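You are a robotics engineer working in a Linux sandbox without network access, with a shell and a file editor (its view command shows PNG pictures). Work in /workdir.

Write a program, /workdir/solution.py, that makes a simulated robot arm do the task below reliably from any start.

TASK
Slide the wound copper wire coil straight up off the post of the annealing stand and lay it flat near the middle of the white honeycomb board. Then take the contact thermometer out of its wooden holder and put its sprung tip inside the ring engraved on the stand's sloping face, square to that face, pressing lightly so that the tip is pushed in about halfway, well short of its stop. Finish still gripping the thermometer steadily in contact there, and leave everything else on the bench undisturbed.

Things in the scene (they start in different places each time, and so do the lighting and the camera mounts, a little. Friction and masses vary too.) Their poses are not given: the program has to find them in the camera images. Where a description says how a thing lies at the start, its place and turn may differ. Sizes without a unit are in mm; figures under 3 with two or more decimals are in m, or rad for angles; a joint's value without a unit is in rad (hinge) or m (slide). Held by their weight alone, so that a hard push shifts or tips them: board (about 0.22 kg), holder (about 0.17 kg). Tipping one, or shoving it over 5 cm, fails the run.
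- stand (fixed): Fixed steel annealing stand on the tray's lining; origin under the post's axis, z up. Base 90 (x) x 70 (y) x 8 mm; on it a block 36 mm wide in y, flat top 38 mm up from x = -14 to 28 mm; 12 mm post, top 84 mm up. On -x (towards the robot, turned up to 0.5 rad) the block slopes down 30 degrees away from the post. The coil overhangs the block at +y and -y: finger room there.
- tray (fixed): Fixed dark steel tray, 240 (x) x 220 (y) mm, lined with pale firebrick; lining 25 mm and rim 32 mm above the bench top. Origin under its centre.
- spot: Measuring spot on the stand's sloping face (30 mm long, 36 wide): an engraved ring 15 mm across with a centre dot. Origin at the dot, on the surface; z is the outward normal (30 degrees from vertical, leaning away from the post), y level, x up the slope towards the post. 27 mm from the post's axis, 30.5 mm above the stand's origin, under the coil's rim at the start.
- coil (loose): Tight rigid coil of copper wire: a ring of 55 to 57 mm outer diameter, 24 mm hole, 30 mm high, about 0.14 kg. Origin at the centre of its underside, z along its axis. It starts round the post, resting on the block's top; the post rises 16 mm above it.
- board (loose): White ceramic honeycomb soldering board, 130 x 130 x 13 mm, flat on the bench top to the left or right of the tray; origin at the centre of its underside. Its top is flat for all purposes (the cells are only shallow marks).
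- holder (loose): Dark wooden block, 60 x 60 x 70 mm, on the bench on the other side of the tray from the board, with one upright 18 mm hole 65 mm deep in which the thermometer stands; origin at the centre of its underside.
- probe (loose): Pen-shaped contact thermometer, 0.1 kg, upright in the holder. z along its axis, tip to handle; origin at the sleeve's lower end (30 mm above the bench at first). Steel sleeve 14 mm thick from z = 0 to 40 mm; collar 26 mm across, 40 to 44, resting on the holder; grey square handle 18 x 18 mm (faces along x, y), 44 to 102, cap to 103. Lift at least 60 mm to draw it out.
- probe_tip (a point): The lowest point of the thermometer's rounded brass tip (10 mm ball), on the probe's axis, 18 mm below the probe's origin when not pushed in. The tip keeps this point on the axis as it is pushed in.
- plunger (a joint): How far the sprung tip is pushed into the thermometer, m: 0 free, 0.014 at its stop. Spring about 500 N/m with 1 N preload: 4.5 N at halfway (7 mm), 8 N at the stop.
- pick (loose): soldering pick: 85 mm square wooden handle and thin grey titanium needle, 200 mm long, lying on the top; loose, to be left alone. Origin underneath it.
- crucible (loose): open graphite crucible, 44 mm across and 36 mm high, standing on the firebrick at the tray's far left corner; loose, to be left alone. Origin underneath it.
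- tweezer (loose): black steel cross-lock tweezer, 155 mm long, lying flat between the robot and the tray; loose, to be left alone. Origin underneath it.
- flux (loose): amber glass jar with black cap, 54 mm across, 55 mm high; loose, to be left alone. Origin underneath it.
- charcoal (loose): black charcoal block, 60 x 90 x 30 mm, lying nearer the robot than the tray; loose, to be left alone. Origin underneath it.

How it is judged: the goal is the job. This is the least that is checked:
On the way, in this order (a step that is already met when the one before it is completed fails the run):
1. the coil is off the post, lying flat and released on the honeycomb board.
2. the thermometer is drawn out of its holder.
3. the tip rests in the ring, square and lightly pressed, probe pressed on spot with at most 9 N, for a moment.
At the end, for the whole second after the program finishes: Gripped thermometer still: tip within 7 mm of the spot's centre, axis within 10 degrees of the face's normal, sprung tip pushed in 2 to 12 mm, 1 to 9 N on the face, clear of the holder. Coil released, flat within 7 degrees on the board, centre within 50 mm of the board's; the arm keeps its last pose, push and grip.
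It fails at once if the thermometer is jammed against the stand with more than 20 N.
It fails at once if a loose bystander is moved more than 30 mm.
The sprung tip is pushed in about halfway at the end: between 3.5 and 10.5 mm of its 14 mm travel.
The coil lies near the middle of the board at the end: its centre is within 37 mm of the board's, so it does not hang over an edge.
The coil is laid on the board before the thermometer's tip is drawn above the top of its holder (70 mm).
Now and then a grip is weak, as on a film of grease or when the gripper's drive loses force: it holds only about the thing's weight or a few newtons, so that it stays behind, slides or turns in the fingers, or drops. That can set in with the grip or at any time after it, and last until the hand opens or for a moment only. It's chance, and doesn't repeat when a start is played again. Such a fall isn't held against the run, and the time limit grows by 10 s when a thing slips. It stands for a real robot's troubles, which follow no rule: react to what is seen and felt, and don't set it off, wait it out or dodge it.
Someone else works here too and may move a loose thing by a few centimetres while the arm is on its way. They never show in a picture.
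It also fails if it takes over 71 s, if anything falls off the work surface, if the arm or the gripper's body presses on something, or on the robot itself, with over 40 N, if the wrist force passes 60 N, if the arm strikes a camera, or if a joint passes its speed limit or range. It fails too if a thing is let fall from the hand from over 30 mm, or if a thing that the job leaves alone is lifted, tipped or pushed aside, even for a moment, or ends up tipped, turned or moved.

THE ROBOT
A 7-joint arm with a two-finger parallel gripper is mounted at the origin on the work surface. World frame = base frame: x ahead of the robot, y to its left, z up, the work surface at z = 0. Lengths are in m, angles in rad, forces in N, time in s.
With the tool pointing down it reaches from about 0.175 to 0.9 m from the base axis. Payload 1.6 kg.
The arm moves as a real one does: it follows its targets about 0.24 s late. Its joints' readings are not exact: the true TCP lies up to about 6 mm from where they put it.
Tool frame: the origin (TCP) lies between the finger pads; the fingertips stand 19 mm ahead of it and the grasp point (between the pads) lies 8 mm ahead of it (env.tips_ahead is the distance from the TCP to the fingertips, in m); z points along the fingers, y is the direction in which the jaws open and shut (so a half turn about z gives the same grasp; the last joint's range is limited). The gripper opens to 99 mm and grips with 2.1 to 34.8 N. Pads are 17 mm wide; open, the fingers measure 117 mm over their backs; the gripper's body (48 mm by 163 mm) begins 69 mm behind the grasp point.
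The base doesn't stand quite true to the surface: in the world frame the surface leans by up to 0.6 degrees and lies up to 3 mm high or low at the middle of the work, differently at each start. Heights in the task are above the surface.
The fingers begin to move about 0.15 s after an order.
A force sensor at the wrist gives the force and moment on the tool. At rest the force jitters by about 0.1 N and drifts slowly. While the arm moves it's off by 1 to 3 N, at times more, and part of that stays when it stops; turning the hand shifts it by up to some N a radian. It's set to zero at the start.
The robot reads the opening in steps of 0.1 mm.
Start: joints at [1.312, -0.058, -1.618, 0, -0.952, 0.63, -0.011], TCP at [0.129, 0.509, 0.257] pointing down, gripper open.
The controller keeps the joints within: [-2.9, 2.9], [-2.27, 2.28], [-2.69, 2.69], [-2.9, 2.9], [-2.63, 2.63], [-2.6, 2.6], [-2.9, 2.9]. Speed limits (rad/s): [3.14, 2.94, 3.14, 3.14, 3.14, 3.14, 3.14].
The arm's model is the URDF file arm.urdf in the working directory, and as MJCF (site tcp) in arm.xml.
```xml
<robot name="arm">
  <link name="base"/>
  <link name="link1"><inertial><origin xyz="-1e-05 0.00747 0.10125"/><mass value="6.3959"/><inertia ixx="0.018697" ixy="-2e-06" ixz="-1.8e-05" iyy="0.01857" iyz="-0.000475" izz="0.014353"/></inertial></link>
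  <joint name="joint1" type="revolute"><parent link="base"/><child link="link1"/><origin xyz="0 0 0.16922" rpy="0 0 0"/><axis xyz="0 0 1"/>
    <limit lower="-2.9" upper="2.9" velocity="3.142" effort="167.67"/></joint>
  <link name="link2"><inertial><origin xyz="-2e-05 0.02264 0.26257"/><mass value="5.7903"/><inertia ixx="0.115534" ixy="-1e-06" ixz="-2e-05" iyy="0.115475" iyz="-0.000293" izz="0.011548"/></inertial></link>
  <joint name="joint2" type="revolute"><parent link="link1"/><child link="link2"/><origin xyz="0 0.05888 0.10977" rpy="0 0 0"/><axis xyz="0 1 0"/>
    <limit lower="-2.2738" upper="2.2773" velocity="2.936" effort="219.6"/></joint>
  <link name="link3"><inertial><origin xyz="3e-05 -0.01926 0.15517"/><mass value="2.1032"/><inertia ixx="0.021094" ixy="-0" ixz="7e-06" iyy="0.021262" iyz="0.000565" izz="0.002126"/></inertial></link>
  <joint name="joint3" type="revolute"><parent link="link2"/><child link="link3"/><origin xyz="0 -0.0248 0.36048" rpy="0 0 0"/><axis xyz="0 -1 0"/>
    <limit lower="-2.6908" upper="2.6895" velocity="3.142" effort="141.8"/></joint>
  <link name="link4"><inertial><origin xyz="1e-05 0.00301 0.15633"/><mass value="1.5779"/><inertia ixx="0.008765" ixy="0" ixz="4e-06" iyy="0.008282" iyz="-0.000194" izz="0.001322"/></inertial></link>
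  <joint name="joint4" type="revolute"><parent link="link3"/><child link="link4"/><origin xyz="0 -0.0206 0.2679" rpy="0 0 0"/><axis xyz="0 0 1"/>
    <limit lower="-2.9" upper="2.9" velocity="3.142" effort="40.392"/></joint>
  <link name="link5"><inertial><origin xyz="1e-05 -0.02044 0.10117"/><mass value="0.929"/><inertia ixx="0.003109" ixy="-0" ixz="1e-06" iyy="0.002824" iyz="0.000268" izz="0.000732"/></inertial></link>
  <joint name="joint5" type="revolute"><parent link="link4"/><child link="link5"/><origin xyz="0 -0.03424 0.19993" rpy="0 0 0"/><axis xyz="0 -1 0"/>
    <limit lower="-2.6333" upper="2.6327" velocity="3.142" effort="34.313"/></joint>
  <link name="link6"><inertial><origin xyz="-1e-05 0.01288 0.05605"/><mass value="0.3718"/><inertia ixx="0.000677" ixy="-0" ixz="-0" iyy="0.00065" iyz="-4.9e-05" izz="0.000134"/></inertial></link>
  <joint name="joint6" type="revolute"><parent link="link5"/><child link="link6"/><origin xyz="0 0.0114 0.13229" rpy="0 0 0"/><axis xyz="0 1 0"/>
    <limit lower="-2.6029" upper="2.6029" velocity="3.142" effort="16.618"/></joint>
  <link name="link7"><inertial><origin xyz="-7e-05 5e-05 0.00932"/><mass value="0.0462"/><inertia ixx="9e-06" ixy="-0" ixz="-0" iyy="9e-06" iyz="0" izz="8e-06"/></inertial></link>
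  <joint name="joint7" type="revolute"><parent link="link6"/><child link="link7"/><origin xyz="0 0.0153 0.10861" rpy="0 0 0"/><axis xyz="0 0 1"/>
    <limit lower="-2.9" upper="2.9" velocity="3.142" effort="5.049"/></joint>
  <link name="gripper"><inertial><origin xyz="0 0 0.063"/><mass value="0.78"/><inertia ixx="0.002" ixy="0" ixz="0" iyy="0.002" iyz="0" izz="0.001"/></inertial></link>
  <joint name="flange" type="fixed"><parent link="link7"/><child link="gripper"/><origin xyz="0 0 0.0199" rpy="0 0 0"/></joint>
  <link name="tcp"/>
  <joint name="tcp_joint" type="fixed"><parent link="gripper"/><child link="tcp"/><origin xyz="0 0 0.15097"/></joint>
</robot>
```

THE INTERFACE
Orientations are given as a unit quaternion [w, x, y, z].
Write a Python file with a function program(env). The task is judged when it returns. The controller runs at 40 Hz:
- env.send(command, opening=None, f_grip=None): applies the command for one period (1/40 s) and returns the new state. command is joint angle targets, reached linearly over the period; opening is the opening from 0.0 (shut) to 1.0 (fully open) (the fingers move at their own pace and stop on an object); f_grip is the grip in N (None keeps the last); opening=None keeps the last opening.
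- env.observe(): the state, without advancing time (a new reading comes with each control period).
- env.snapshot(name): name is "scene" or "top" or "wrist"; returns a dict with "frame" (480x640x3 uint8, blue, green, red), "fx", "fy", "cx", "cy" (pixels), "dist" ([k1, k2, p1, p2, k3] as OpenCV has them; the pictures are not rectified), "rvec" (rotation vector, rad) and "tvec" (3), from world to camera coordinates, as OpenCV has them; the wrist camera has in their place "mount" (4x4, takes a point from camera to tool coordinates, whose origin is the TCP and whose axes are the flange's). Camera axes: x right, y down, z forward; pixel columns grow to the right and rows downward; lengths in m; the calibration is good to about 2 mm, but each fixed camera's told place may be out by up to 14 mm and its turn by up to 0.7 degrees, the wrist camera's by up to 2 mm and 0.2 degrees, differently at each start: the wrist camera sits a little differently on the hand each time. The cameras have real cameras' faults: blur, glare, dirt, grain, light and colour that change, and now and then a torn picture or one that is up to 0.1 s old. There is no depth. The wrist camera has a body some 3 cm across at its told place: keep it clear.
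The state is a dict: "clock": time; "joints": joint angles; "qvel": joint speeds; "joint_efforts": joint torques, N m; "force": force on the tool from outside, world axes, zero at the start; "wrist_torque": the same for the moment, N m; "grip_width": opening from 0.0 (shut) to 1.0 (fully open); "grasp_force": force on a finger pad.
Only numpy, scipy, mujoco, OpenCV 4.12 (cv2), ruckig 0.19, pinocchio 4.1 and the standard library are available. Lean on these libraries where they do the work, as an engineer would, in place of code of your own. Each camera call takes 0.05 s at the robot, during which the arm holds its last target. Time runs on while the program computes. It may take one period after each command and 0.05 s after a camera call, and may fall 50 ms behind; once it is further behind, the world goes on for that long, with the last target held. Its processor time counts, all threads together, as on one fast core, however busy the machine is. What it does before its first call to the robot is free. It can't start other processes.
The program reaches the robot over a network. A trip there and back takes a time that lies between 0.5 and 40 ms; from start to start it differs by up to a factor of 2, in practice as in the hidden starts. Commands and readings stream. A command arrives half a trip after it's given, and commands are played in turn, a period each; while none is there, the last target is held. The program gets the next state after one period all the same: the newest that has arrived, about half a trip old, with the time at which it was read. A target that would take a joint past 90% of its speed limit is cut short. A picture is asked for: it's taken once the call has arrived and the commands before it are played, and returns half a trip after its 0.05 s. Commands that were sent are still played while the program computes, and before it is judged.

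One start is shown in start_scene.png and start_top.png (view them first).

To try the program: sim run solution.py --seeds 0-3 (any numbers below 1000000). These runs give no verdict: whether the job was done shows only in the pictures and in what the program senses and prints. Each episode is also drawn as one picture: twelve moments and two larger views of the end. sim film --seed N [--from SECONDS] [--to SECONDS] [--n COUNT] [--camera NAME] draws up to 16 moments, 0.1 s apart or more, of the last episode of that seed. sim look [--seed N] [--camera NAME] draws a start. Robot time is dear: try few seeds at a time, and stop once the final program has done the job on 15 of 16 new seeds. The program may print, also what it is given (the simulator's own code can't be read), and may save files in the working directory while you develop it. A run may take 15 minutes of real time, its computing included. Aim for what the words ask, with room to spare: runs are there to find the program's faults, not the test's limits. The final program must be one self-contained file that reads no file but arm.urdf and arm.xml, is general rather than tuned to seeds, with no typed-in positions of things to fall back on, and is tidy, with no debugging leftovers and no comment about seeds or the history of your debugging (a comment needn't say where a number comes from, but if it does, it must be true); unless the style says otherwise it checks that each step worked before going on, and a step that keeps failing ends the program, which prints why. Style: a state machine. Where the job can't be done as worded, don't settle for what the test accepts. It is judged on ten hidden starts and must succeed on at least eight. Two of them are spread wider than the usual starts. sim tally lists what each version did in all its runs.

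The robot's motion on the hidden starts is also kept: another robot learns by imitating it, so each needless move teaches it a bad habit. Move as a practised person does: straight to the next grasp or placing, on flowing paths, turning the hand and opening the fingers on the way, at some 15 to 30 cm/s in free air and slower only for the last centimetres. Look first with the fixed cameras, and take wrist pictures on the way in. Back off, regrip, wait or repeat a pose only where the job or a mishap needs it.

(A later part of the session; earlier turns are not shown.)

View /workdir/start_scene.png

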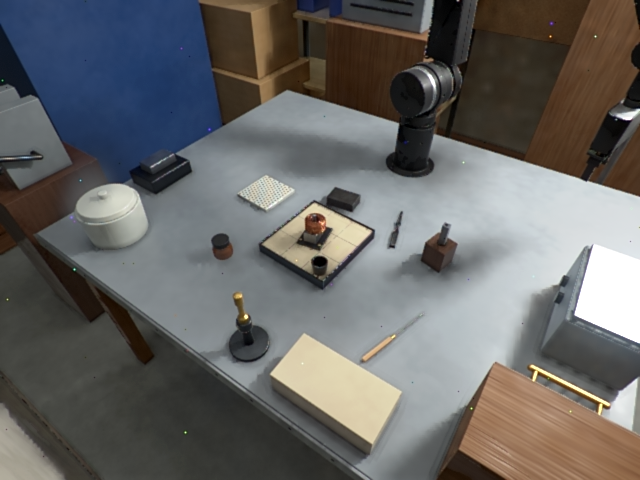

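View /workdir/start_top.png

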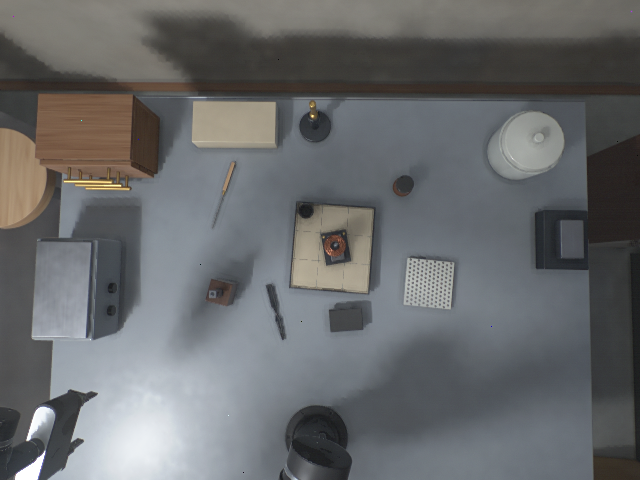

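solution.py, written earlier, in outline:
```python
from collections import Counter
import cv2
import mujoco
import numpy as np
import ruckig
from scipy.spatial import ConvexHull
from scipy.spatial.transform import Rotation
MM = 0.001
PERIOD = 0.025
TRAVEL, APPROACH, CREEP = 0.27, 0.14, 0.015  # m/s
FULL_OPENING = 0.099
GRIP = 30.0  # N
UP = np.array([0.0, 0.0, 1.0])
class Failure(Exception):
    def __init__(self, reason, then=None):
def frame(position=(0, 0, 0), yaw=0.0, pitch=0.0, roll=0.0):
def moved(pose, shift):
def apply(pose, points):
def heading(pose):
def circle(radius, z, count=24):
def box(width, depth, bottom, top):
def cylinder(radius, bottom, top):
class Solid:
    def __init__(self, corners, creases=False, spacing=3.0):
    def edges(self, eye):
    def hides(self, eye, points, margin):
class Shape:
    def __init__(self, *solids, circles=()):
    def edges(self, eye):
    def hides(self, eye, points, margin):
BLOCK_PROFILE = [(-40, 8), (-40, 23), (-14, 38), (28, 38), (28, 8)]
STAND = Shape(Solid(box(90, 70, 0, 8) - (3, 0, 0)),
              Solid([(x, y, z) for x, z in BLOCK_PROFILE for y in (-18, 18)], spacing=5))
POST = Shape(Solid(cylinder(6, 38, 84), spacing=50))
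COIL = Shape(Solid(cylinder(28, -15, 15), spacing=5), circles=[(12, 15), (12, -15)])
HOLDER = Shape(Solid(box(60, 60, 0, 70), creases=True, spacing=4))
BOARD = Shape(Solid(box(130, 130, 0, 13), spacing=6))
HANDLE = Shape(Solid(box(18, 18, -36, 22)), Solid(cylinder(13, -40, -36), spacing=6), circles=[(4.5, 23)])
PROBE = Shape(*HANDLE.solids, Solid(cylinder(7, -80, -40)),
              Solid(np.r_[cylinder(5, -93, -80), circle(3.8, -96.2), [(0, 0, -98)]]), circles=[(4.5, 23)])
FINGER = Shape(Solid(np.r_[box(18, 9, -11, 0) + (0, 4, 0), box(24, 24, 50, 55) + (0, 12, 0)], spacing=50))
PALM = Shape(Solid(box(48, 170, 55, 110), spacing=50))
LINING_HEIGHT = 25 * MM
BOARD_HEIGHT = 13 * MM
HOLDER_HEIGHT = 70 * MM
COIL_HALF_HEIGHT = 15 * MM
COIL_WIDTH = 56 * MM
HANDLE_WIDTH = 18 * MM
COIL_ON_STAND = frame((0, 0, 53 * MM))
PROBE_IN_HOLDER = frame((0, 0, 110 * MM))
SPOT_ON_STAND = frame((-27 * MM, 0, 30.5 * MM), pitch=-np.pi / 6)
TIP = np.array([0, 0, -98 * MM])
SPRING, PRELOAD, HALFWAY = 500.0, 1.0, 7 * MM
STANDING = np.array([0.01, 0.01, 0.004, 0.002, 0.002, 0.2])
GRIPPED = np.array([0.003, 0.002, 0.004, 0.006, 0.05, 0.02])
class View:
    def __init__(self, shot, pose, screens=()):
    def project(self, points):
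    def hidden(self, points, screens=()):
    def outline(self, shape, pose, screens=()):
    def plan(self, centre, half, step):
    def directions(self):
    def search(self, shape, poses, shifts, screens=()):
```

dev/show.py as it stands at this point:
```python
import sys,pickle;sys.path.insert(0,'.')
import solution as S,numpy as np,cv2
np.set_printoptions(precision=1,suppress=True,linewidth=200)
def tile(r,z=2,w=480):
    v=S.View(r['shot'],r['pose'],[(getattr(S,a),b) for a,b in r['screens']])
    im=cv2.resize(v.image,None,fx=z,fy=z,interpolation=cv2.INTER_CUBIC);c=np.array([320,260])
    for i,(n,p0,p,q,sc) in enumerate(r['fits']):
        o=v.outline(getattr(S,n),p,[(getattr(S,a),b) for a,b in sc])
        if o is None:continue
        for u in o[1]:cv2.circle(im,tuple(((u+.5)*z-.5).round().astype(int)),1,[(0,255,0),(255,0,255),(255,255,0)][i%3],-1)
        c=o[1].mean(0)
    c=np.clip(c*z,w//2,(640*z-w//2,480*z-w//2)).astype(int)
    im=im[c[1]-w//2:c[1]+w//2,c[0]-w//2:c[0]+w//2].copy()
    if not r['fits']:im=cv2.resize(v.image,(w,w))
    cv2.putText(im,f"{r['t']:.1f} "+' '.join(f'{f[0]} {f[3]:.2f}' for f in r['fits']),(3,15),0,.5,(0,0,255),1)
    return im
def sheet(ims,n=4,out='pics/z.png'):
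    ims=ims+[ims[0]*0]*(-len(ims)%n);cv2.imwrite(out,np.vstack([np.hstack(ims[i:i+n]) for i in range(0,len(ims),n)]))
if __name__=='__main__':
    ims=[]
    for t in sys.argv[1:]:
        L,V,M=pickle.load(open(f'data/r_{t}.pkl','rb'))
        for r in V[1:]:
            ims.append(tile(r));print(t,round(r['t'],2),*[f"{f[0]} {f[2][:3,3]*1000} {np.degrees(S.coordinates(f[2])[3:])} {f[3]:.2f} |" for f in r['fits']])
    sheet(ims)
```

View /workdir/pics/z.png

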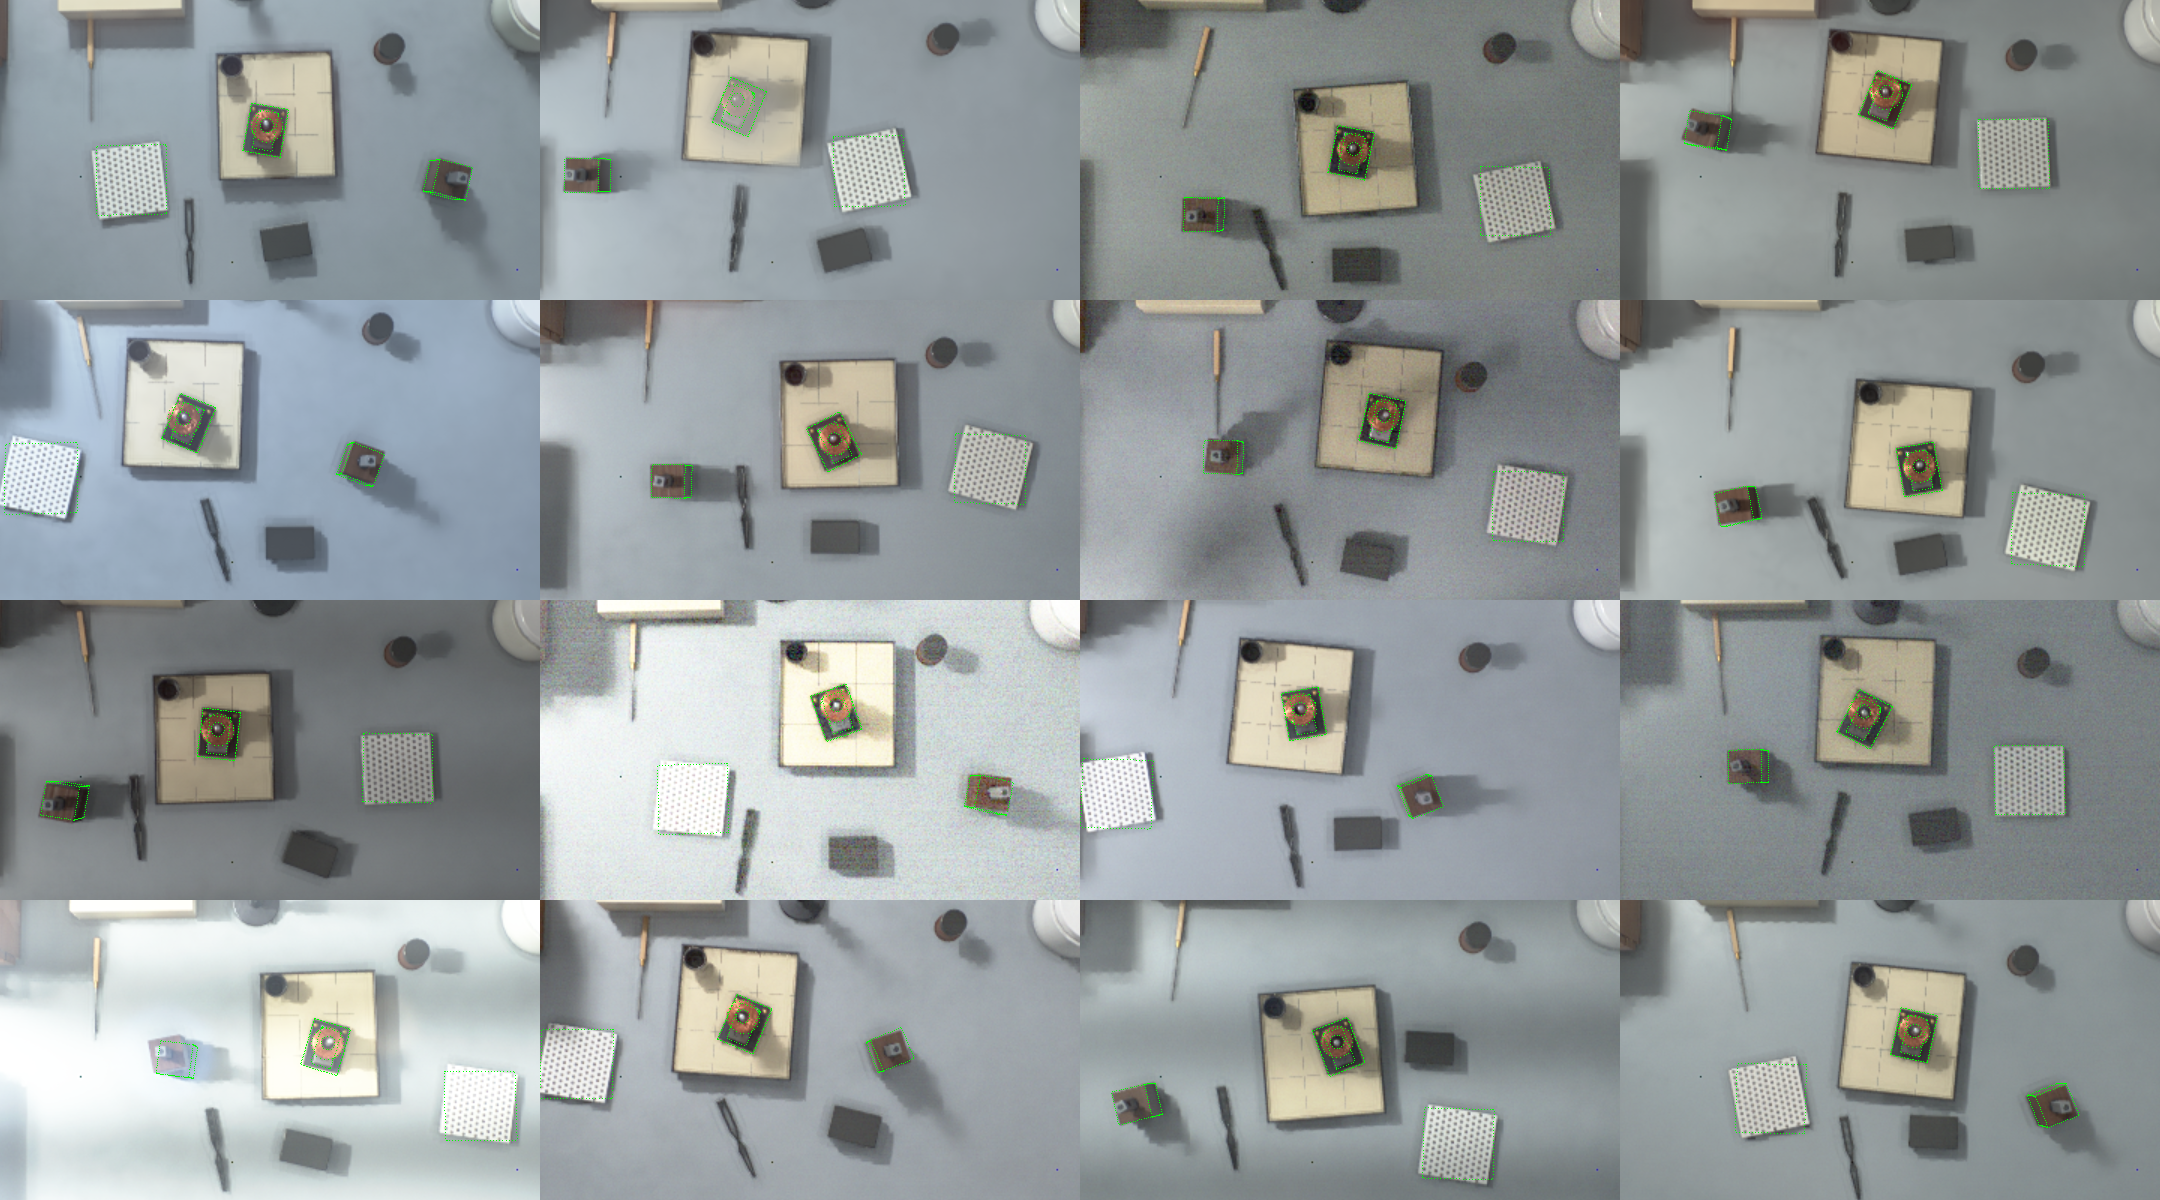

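```bash
cd /workdir; sim run dev/rec.py --seeds 0-2
```

```text
seed 0: ran (20.89 s, 0.1 s of it while the program computed)
  peaks (forces smoothed over 0.04 s; joint_speed as a share of its limit): {'wrist_N': 16.46, 'joint_speed': 0.22}
  printed:
    survey 0.8966923 0.8662186 0.943378 0.7843208
    coil contact [ 0.12 -0.02  1.96]
    touch -3.6709465810566155
    force 4.4529683555454485
    [-0.91 -0.27  0.44]
    Done.
    tag d2d5 survey@0.0 grasp_coil@0.1 lift_coil@5.1 lay_coil@5.7 grasp_probe@10.0 draw_probe@14.5 press@15.2
seed 1: ran (21.52 s)
  peaks (forces smoothed over 0.04 s; joint_speed as a share of its limit): {'wrist_N': 14.11, 'joint_speed': 0.25}
  printed:
    survey 0.86806387 0.902282 0.9261088 0.75357383
    coil contact [0.03 0.08 3.09]
    touch -3.670723596443887
    force 4.613327735272659
    [-0.54  0.7  -0.25]
    Done.
    tag dbaa survey@0.0 grasp_coil@0.1 lift_coil@5.2 lay_coil@5.8 grasp_probe@10.0 draw_probe@14.7 press@15.5
seed 2: ran (21.72 s, 0.12 s of it while the program computed)
  peaks (forces smoothed over 0.04 s; joint_speed as a share of its limit): {'wrist_N': 14.14, 'joint_speed': 0.25}; upsets: ['board was moved 19 mm at 7.1 s']
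  printed:
    survey 0.8140943 0.88618433 0.9546437 0.8260414
    coil contact [ 0.11 -0.05  2.05]
    touch -6.250604439105348
    force 4.234500785859287
    [-0.47  0.8   0.53]
    Done.
    tag 1c4d survey@0.0 grasp_coil@0.1 lift_coil@5.3 lay_coil@5.9 grasp_probe@10.5 draw_probe@15.3 press@16.1
seed 0 drawn, picture: /workdir/pics/film_22_0.png
seed 1 drawn, picture: /workdir/pics/film_22_1.png
seed 2 drawn, picture: /workdir/pics/film_22_2.png
3 run
```

```bash
cd /workdir; python dev/show.py d2d5 1c4d
```

View /workdir/pics/z.png

View /workdir/pics/film_22_2.png

```text
d2d5 2.94 COIL [620.3  79.6  78.7] [-0.1  0.  -0. ] 0.56 | STAND [620.6  80.2  24.6] [-24.8   0.    0. ] 0.67 |
d2d5 3.71 COIL [619.4  80.   78.9] [ 0.1 -0.  -0. ] 0.63 | STAND [618.3  82.3  23.5] [-24.9  -0.    0. ] 0.68 |
d2d5 7.12 COIL [ 506.3 -128.9  122. ] [-25.    0.7  -0. ] 0.70 |
d2d5 7.78 COIL [ 495.3 -161.5   91.6] [-24.8   0.8  -0. ] 0.74 |
d2d5 9.93
d2d5 12.38 HOLDER [492.7 356.2   0.4] [-3.5 -0.  -0. ] 0.85 | HANDLE [491.8 355.7 110.4] [-3.8  0.  -0. ] 0.56 |
d2d5 13.06 HOLDER [492.7 356.5   2.1] [-4.1  0.  -0. ] 0.87 | HANDLE [492.3 355.8 112.1] [-4.2  0.  -0. ] 0.55 |
d2d5 16.47 PROBE [509.1 161.8 207.1] [-22.  -25.8  -0.3] 0.67 | STAND [624.1  80.4  24. ] [-24.7  -0.    0. ] 0.77 |
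d2d5 17.18 PROBE [531.  123.  177.5] [-24.8 -30.9   0. ] 0.55 | STAND [622.9  83.4  23.9] [-24.4  -0.    0. ] 0.82 |
d2d5 19.44 PROBE [555.3 115.  137. ] [-24.4 -30.5   0.1] 0.40 | STAND [621.9  83.8  24.9] [-24.4  -0.    0. ] 0.77 |
1c4d 3.12 COIL [534.2 -50.8  79. ] [ 0.5 -0.  -0. ] 0.63 | STAND [534.1 -50.4  23.1] [-9.4 -0.   0. ] 0.73 |
1c4d 3.9 COIL [533.4 -50.1  77.5] [ 1.2 -0.  -0. ] 0.60 | STAND [532.7 -48.3  20.5] [-8.9  0.  -0. ] 0.80 |
1c4d 7.57 COIL [ 449.3 -334.1  117.1] [-9.   0.9  0.1] 0.74 |
1c4d 8.23 COIL [ 449.6 -366.7   89.1] [-8.9  1.  -0. ] 0.56 |
1c4d 10.4
1c4d 13.12 HOLDER [414.7 223.6  -1.3] [-0.9 -0.  -0. ] 0.63 | HANDLE [414.3 224.3 108.7] [-0.6 -0.  -0. ] 0.62 |
1c4d 13.82 HOLDER [415.  223.5   0.3] [-0.6 -0.  -0. ] 0.84 | HANDLE [414.6 224.5 110.4] [-0.3 -0.  -0. ] 0.70 |
1c4d 17.42 PROBE [418.   -0.2 203.7] [ -7.9 -27.    0.2] 0.74 | STAND [535.8 -49.2  18.4] [-9.  0.  0.] 0.69 |
1c4d 18.13 PROBE [436.  -33.  172.6] [ -8.9 -31.1   0.1] 0.63 | STAND [535.4 -48.5  18.2] [-8.8  0.   0. ] 0.73 |
1c4d 20.25 PROBE [460.3 -37.  133.3] [ -8.8 -30.1   0. ] 0.63 | STAND [534.5 -47.6  19. ] [-8.7 -0.   0. ] 0.81 |
```

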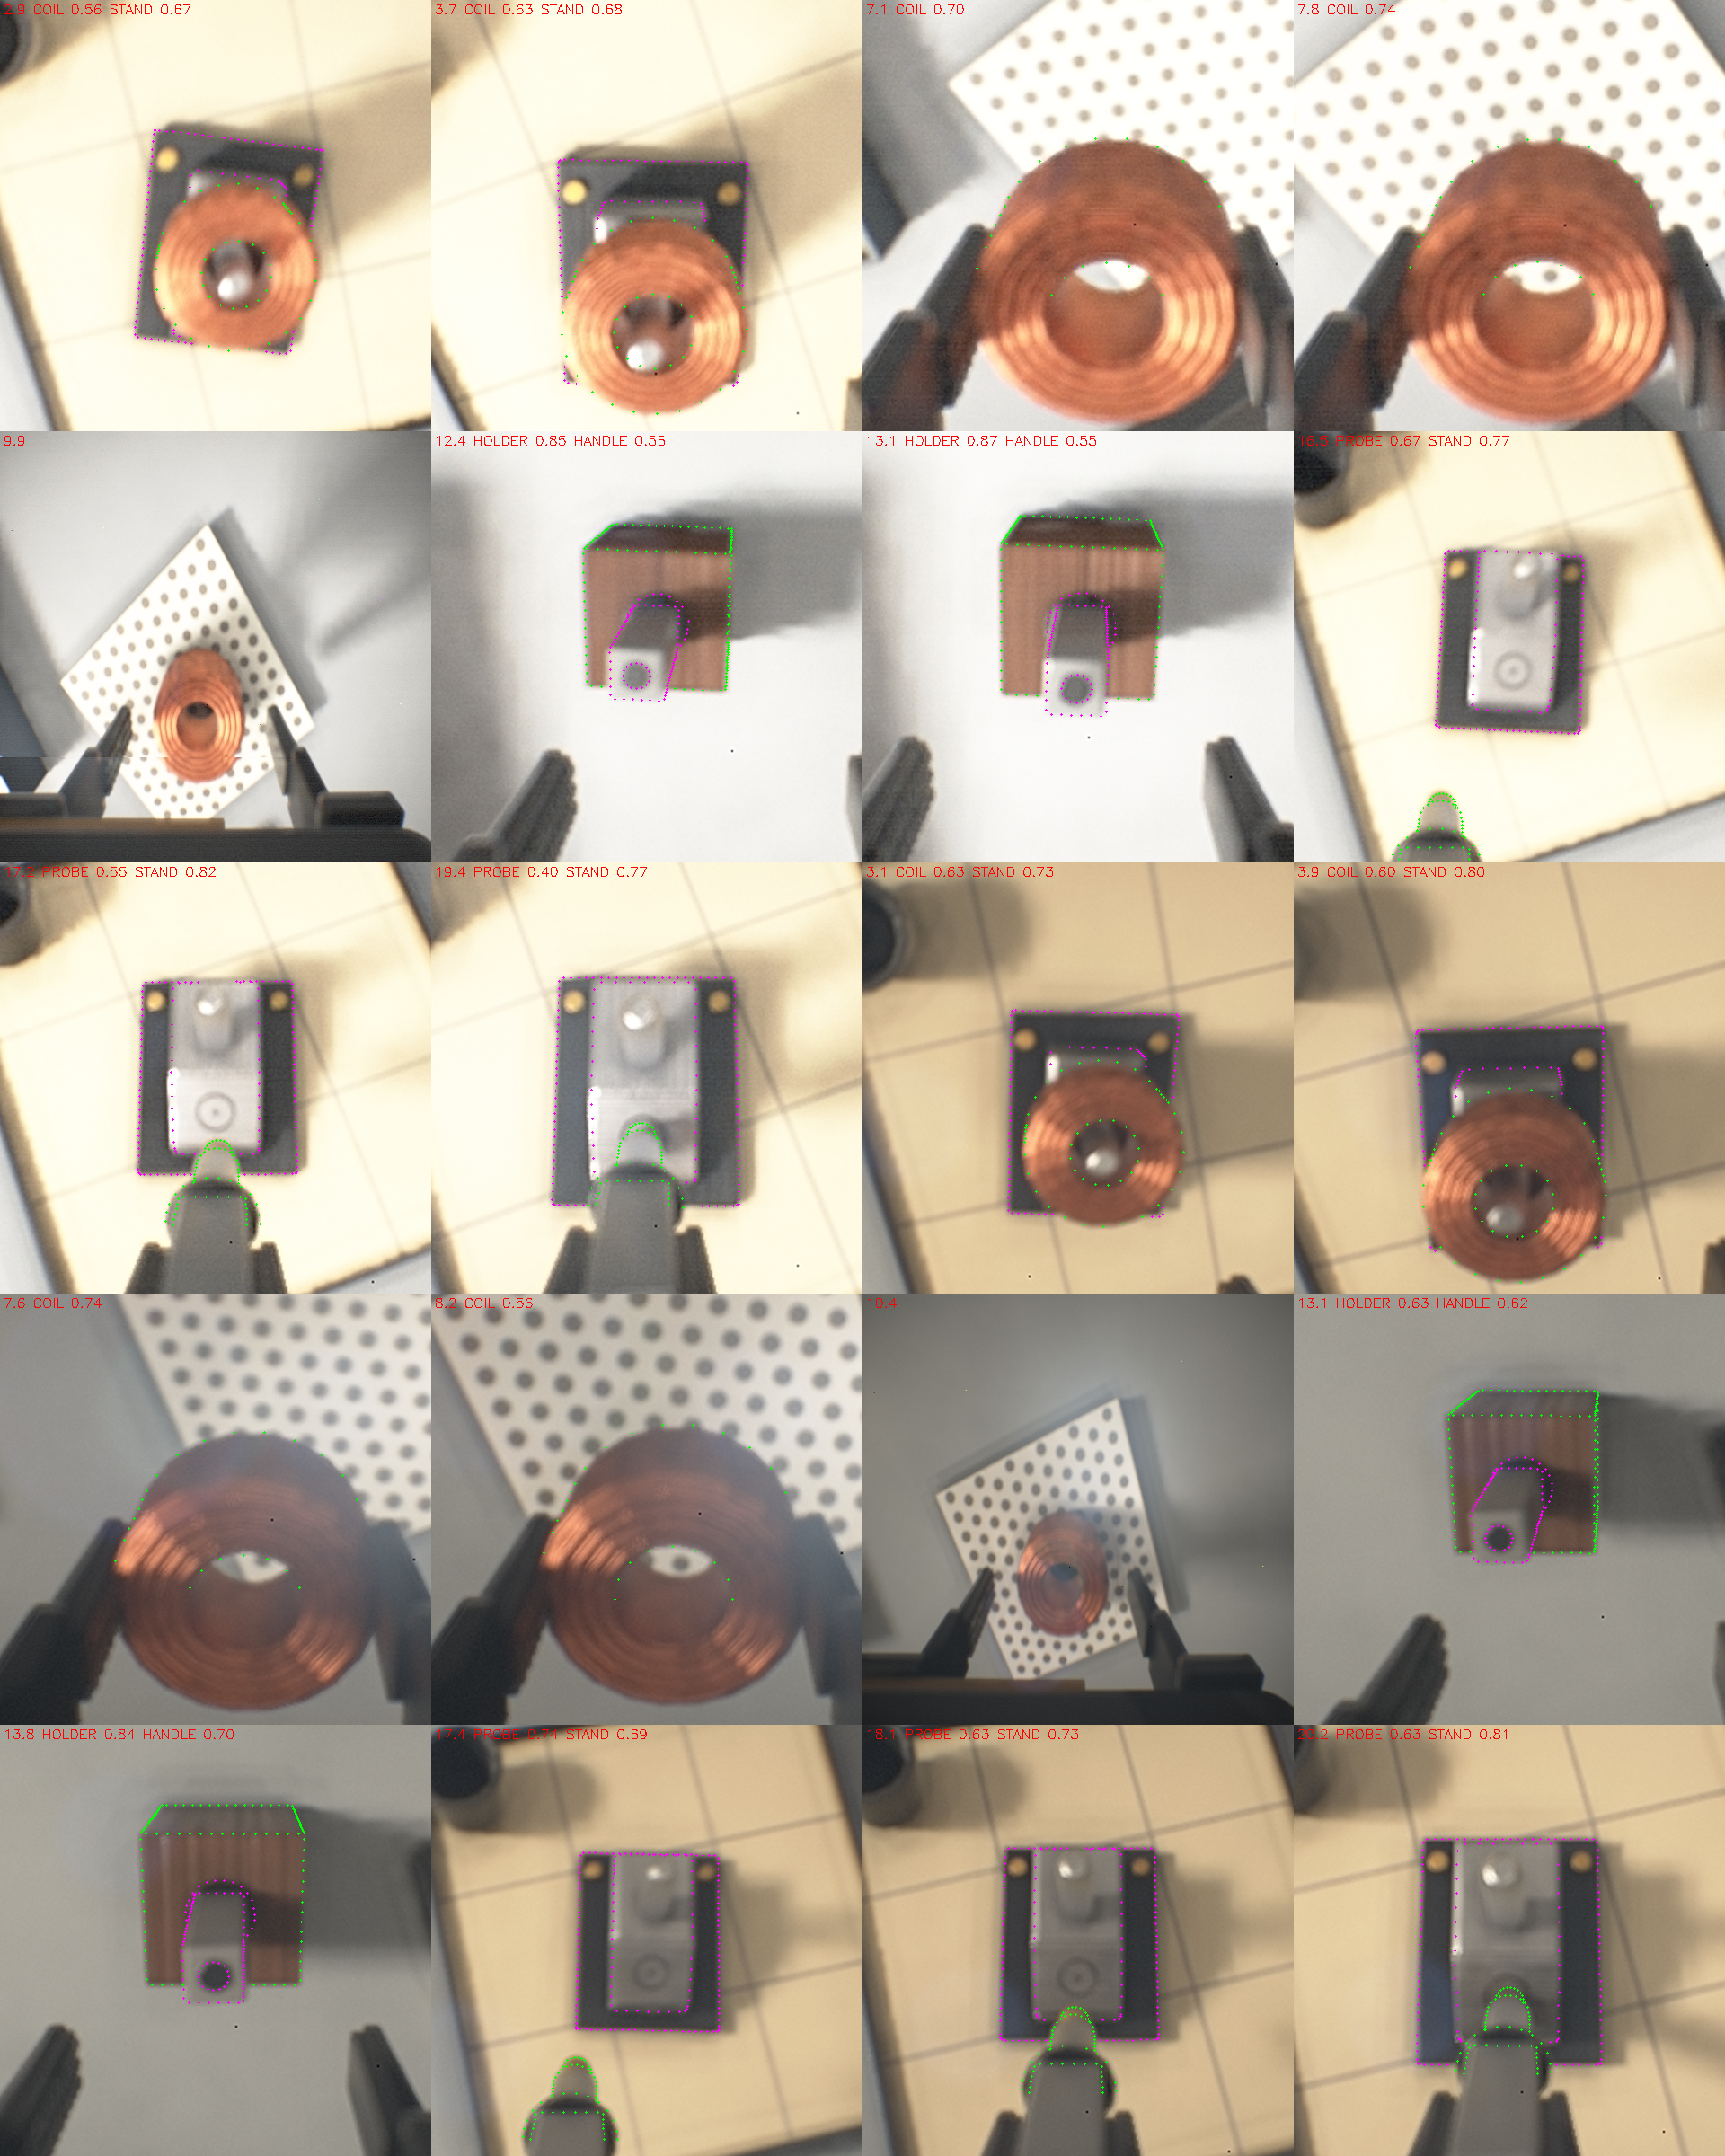

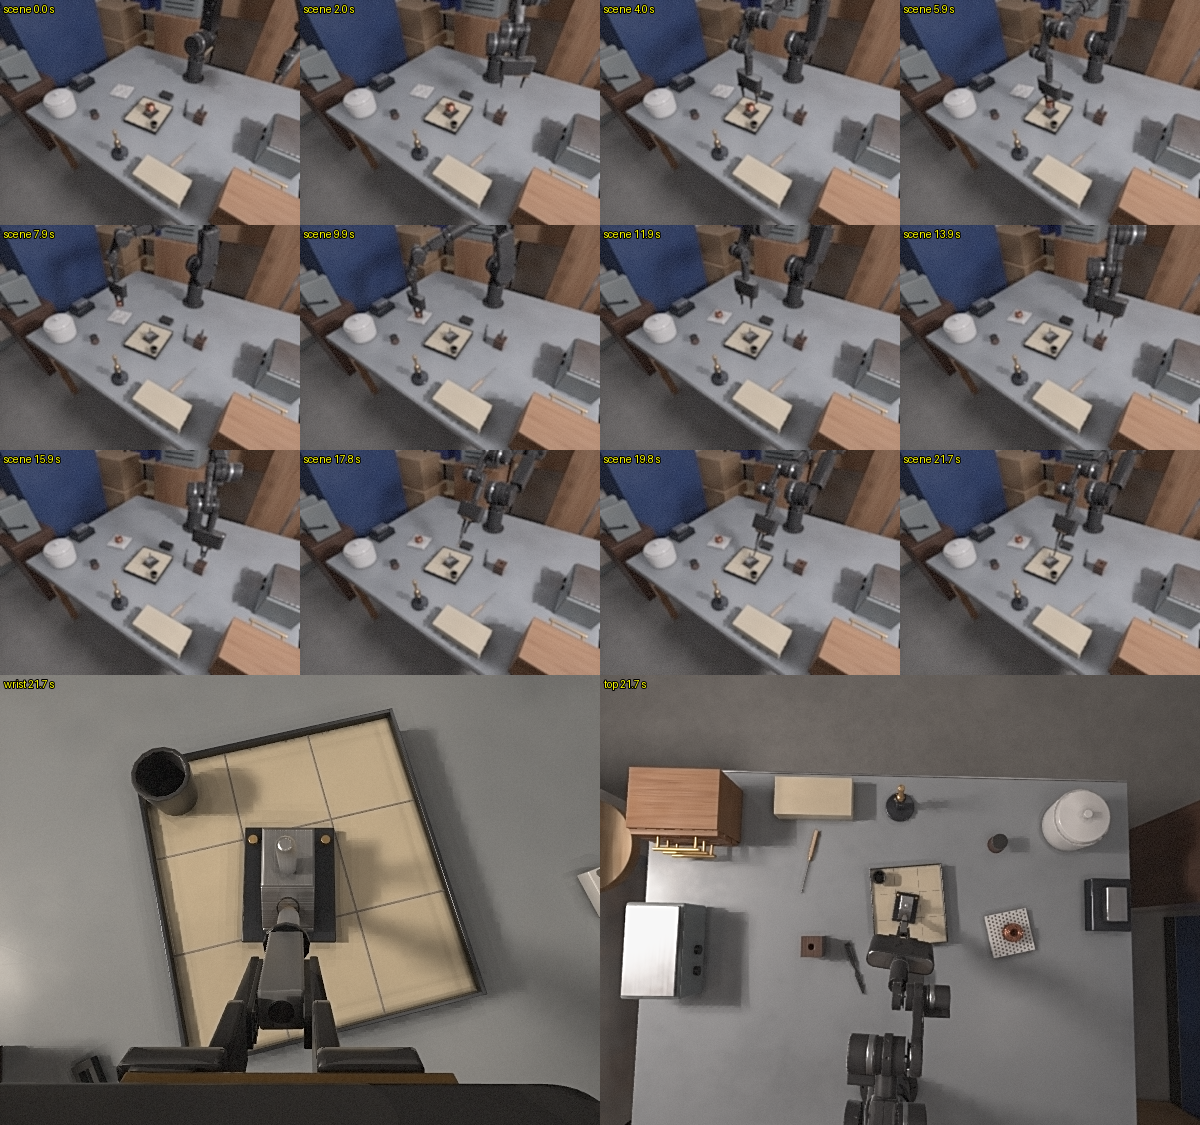

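```bash
cd /workdir; cat > dev/t4.py <<'E'
import sys,pickle;sys.path.insert(0,'.');sys.path.insert(0,'dev')
import solution as S,numpy as np,cv2
from show import sheet
np.set_printoptions(precision=1,suppress=True,linewidth=200)
ims=[]
def ring(v,st):
    sp=st@S.SPOT_ON_STAND
    g=np.mgrid[16:-16:129j,16:-16:129j].reshape(2,-1).T*1e-3
    uv=v.project(S.apply(sp,np.c_[g,0*g[:,0]]))[0].reshape(129,129,2).astype(np.float32)
    im=cv2.remap(v.image,uv,None,cv2.INTER_CUBIC);d=np.hypot(*np.mgrid[-40:41,-40:41])/4
    t=-np.exp(-((d-6.8)/1.)**2/2).astype(np.float32);r=cv2.matchTemplate(im.mean(2).astype(np.float32),t,cv2.TM_CCOEFF_NORMED)
    i=np.unravel_index(r.argmax(),r.shape);return (24-np.array(i))/4,r.max(),im
for t in sys.argv[1:]:
    L,V,M=pickle.load(open(f'data/r_{t}.pkl','rb'))
    for r in V[1:]:
      for n,p0,p,q,sc in r['fits']:
        if n in('STAND','COIL','HOLDER') and r['state']!='lay_coil':
          o=[]
          for g in (1,2.2):
            v=S.View(r['shot'],r['pose'],[(getattr(S,a),b) for a,b in r['screens']])
            v.smooth=cv2.GaussianBlur((v.image.astype(np.float32)/255)**g*255,(5,5),.9)
            p,q=v.fit(getattr(S,n),p0,S.STANDING*[1,1,3,1,1,1],[(getattr(S,a),b) for a,b in sc])
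            o+=[p[:3,3]*1000,round(q,2)]
            if r['state']=='press':o+=ring(v,p)[:2]
          print(t,n,*o)
def plot(t):
    L,V,M=pickle.load(open(f'data/r_{t}.pkl','rb'))
    class E:observe=lambda s:L[0][2]
    a=S.Arm(E());T=np.array([l[2]['clock'] for l in L]);H=np.array([a.forward(l[2]['joints']) for l in L]);F=np.array([l[2]['force'] for l in L])
    sp=np.r_[0,np.linalg.norm(np.diff(H[:,:3,3],axis=0),axis=1)/np.maximum(np.diff(T),1e-3)]
    im=np.full((600,2000,3),255,np.uint8);k=2000/T[-1]
    for y in range(0,600,50):cv2.line(im,(0,y),(2000,y),(220,220,220))
    for s in range(int(T[-1])+1):cv2.line(im,(int(s*k),0),(int(s*k),600),(220,220,220));cv2.putText(im,str(s),(int(s*k),12),0,.4,0)
    for y,c in((600-sp*1000,(0,0,0)),(200-F[:,2]*25,(0,0,255)),(200-F[:,0]*25,(0,160,0)),(200-F[:,1]*25,(255,0,0)),(600-np.array([l[2]['grasp_force'] for l in L])*5,(255,0,255)),(600-H[:,2,3]*1000,(0,170,220))):
        cv2.polylines(im,[np.c_[T*k,y].astype(np.int32)],False,c)
    return im
cv2.imwrite('pics/z.png',np.vstack([plot(t) for t in sys.argv[1:]]))
E
python dev/t4.py d2d5 dbaa 1c4d
```

View /workdir/pics/z.png

```text
d2d5 COIL [620.9  79.2  81.2] 0.58 [621.1  79.1  81.1] 0.65
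d2d5 STAND [620.5  80.3  24.2] 0.67 [621.6  80.   28. ] 0.7
d2d5 COIL [620.2  79.4  80.4] 0.54 [619.3  80.1  79. ] 0.54
d2d5 STAND [618.2  82.4  22.8] 0.69 [618.7  82.   24.5] 0.77
d2d5 HOLDER [492.8 356.1   1.1] 0.85 [493.2 355.8   3.6] 0.82
d2d5 HOLDER [492.8 356.4   2.4] 0.86 [493.  356.5   4.2] 0.83
d2d5 STAND [624.1  80.4  24.2] 0.77 [ 0.2 -0.2] 0.6806333 [623.2  81.   27.4] 0.7 [ 0.2 -0.2] 0.7147195
d2d5 STAND [622.9  83.4  23.9] 0.82 [0.2 0. ] 0.6518369 [622.3  83.7  26.4] 0.77 [ 0.2 -0.2] 0.68181556
d2d5 STAND [622.1  83.7  25.5] 0.89 [0.8 0. ] 0.24981488 [621.9  83.8  27.3] 0.78 [0.5 0. ] 0.24915507
dbaa COIL [579.9 -32.1  75.6] 0.56 [579.8 -32.7  75.2] 0.46
dbaa STAND [580.4 -31.3  23.4] 0.66 [581.  -30.9  26.3] 0.69
dbaa COIL [580. -32.  79.] 0.62 [579.7 -32.1  79.2] 0.56
dbaa STAND [580.7 -32.7  33.7] 0.64 [580.2 -30.8  23.4] 0.68
dbaa HOLDER [ 474.8 -362.6    1.5] 0.87 [ 475.3 -362.6    4. ] 0.89
dbaa HOLDER [ 474.1 -362.8    0. ] 0.75 [ 475.6 -364.9    1.8] 0.49
dbaa STAND [582.6 -30.7  18.2] 0.54 [ 0.2 -0.2] 0.49606258 [582.  -30.5  19.9] 0.52 [ 0.8 -0.5] 0.5102463
dbaa STAND [582.3 -30.3  22.2] 0.72 [ 0.  -0.2] 0.5013325 [581.2 -30.2  24.1] 0.66 [ 0.8 -0.2] 0.52068233
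dbaa STAND [581.6 -29.3  22. ] 0.81 [-5.2  4.8] 0.34569603 [580.7 -29.3  23.7] 0.71 [-4.5  4.5] 0.34819224
1c4d COIL [534.6 -50.6  80.5] 0.65 [534.7 -50.8  80.9] 0.52
1c4d STAND [533.6 -50.1  20.2] 0.79 [534.6 -49.8  23.9] 0.72
1c4d COIL [533.2 -50.1  76.9] 0.6 [533.5 -50.2  78.1] 0.58
1c4d STAND [532.4 -48.2  19.1] 0.78 [533.3 -48.3  21.5] 0.77
1c4d HOLDER [415.2 223.5   0.6] 0.64 [415.6 223.3   2.7] 0.64
1c4d HOLDER [415.3 223.5   1.1] 0.85 [415.3 223.6   2.2] 0.81
1c4d STAND [535.9 -49.3  17.9] 0.68 [0.5 0. ] 0.67899925 [534.5 -48.4  23.2] 0.74 [0.5 0. ] 0.71739924
1c4d STAND [535.4 -48.5  18.2] 0.72 [0.5 0. ] 0.62964106 [534.4 -48.2  21.7] 0.81 [ 0.5 -0.2] 0.66628534
1c4d STAND [534.5 -47.6  19.1] 0.82 [6. 6.] 0.16963433 [534.  -47.4  21.9] 0.84 [6. 6.] 0.18488258
```

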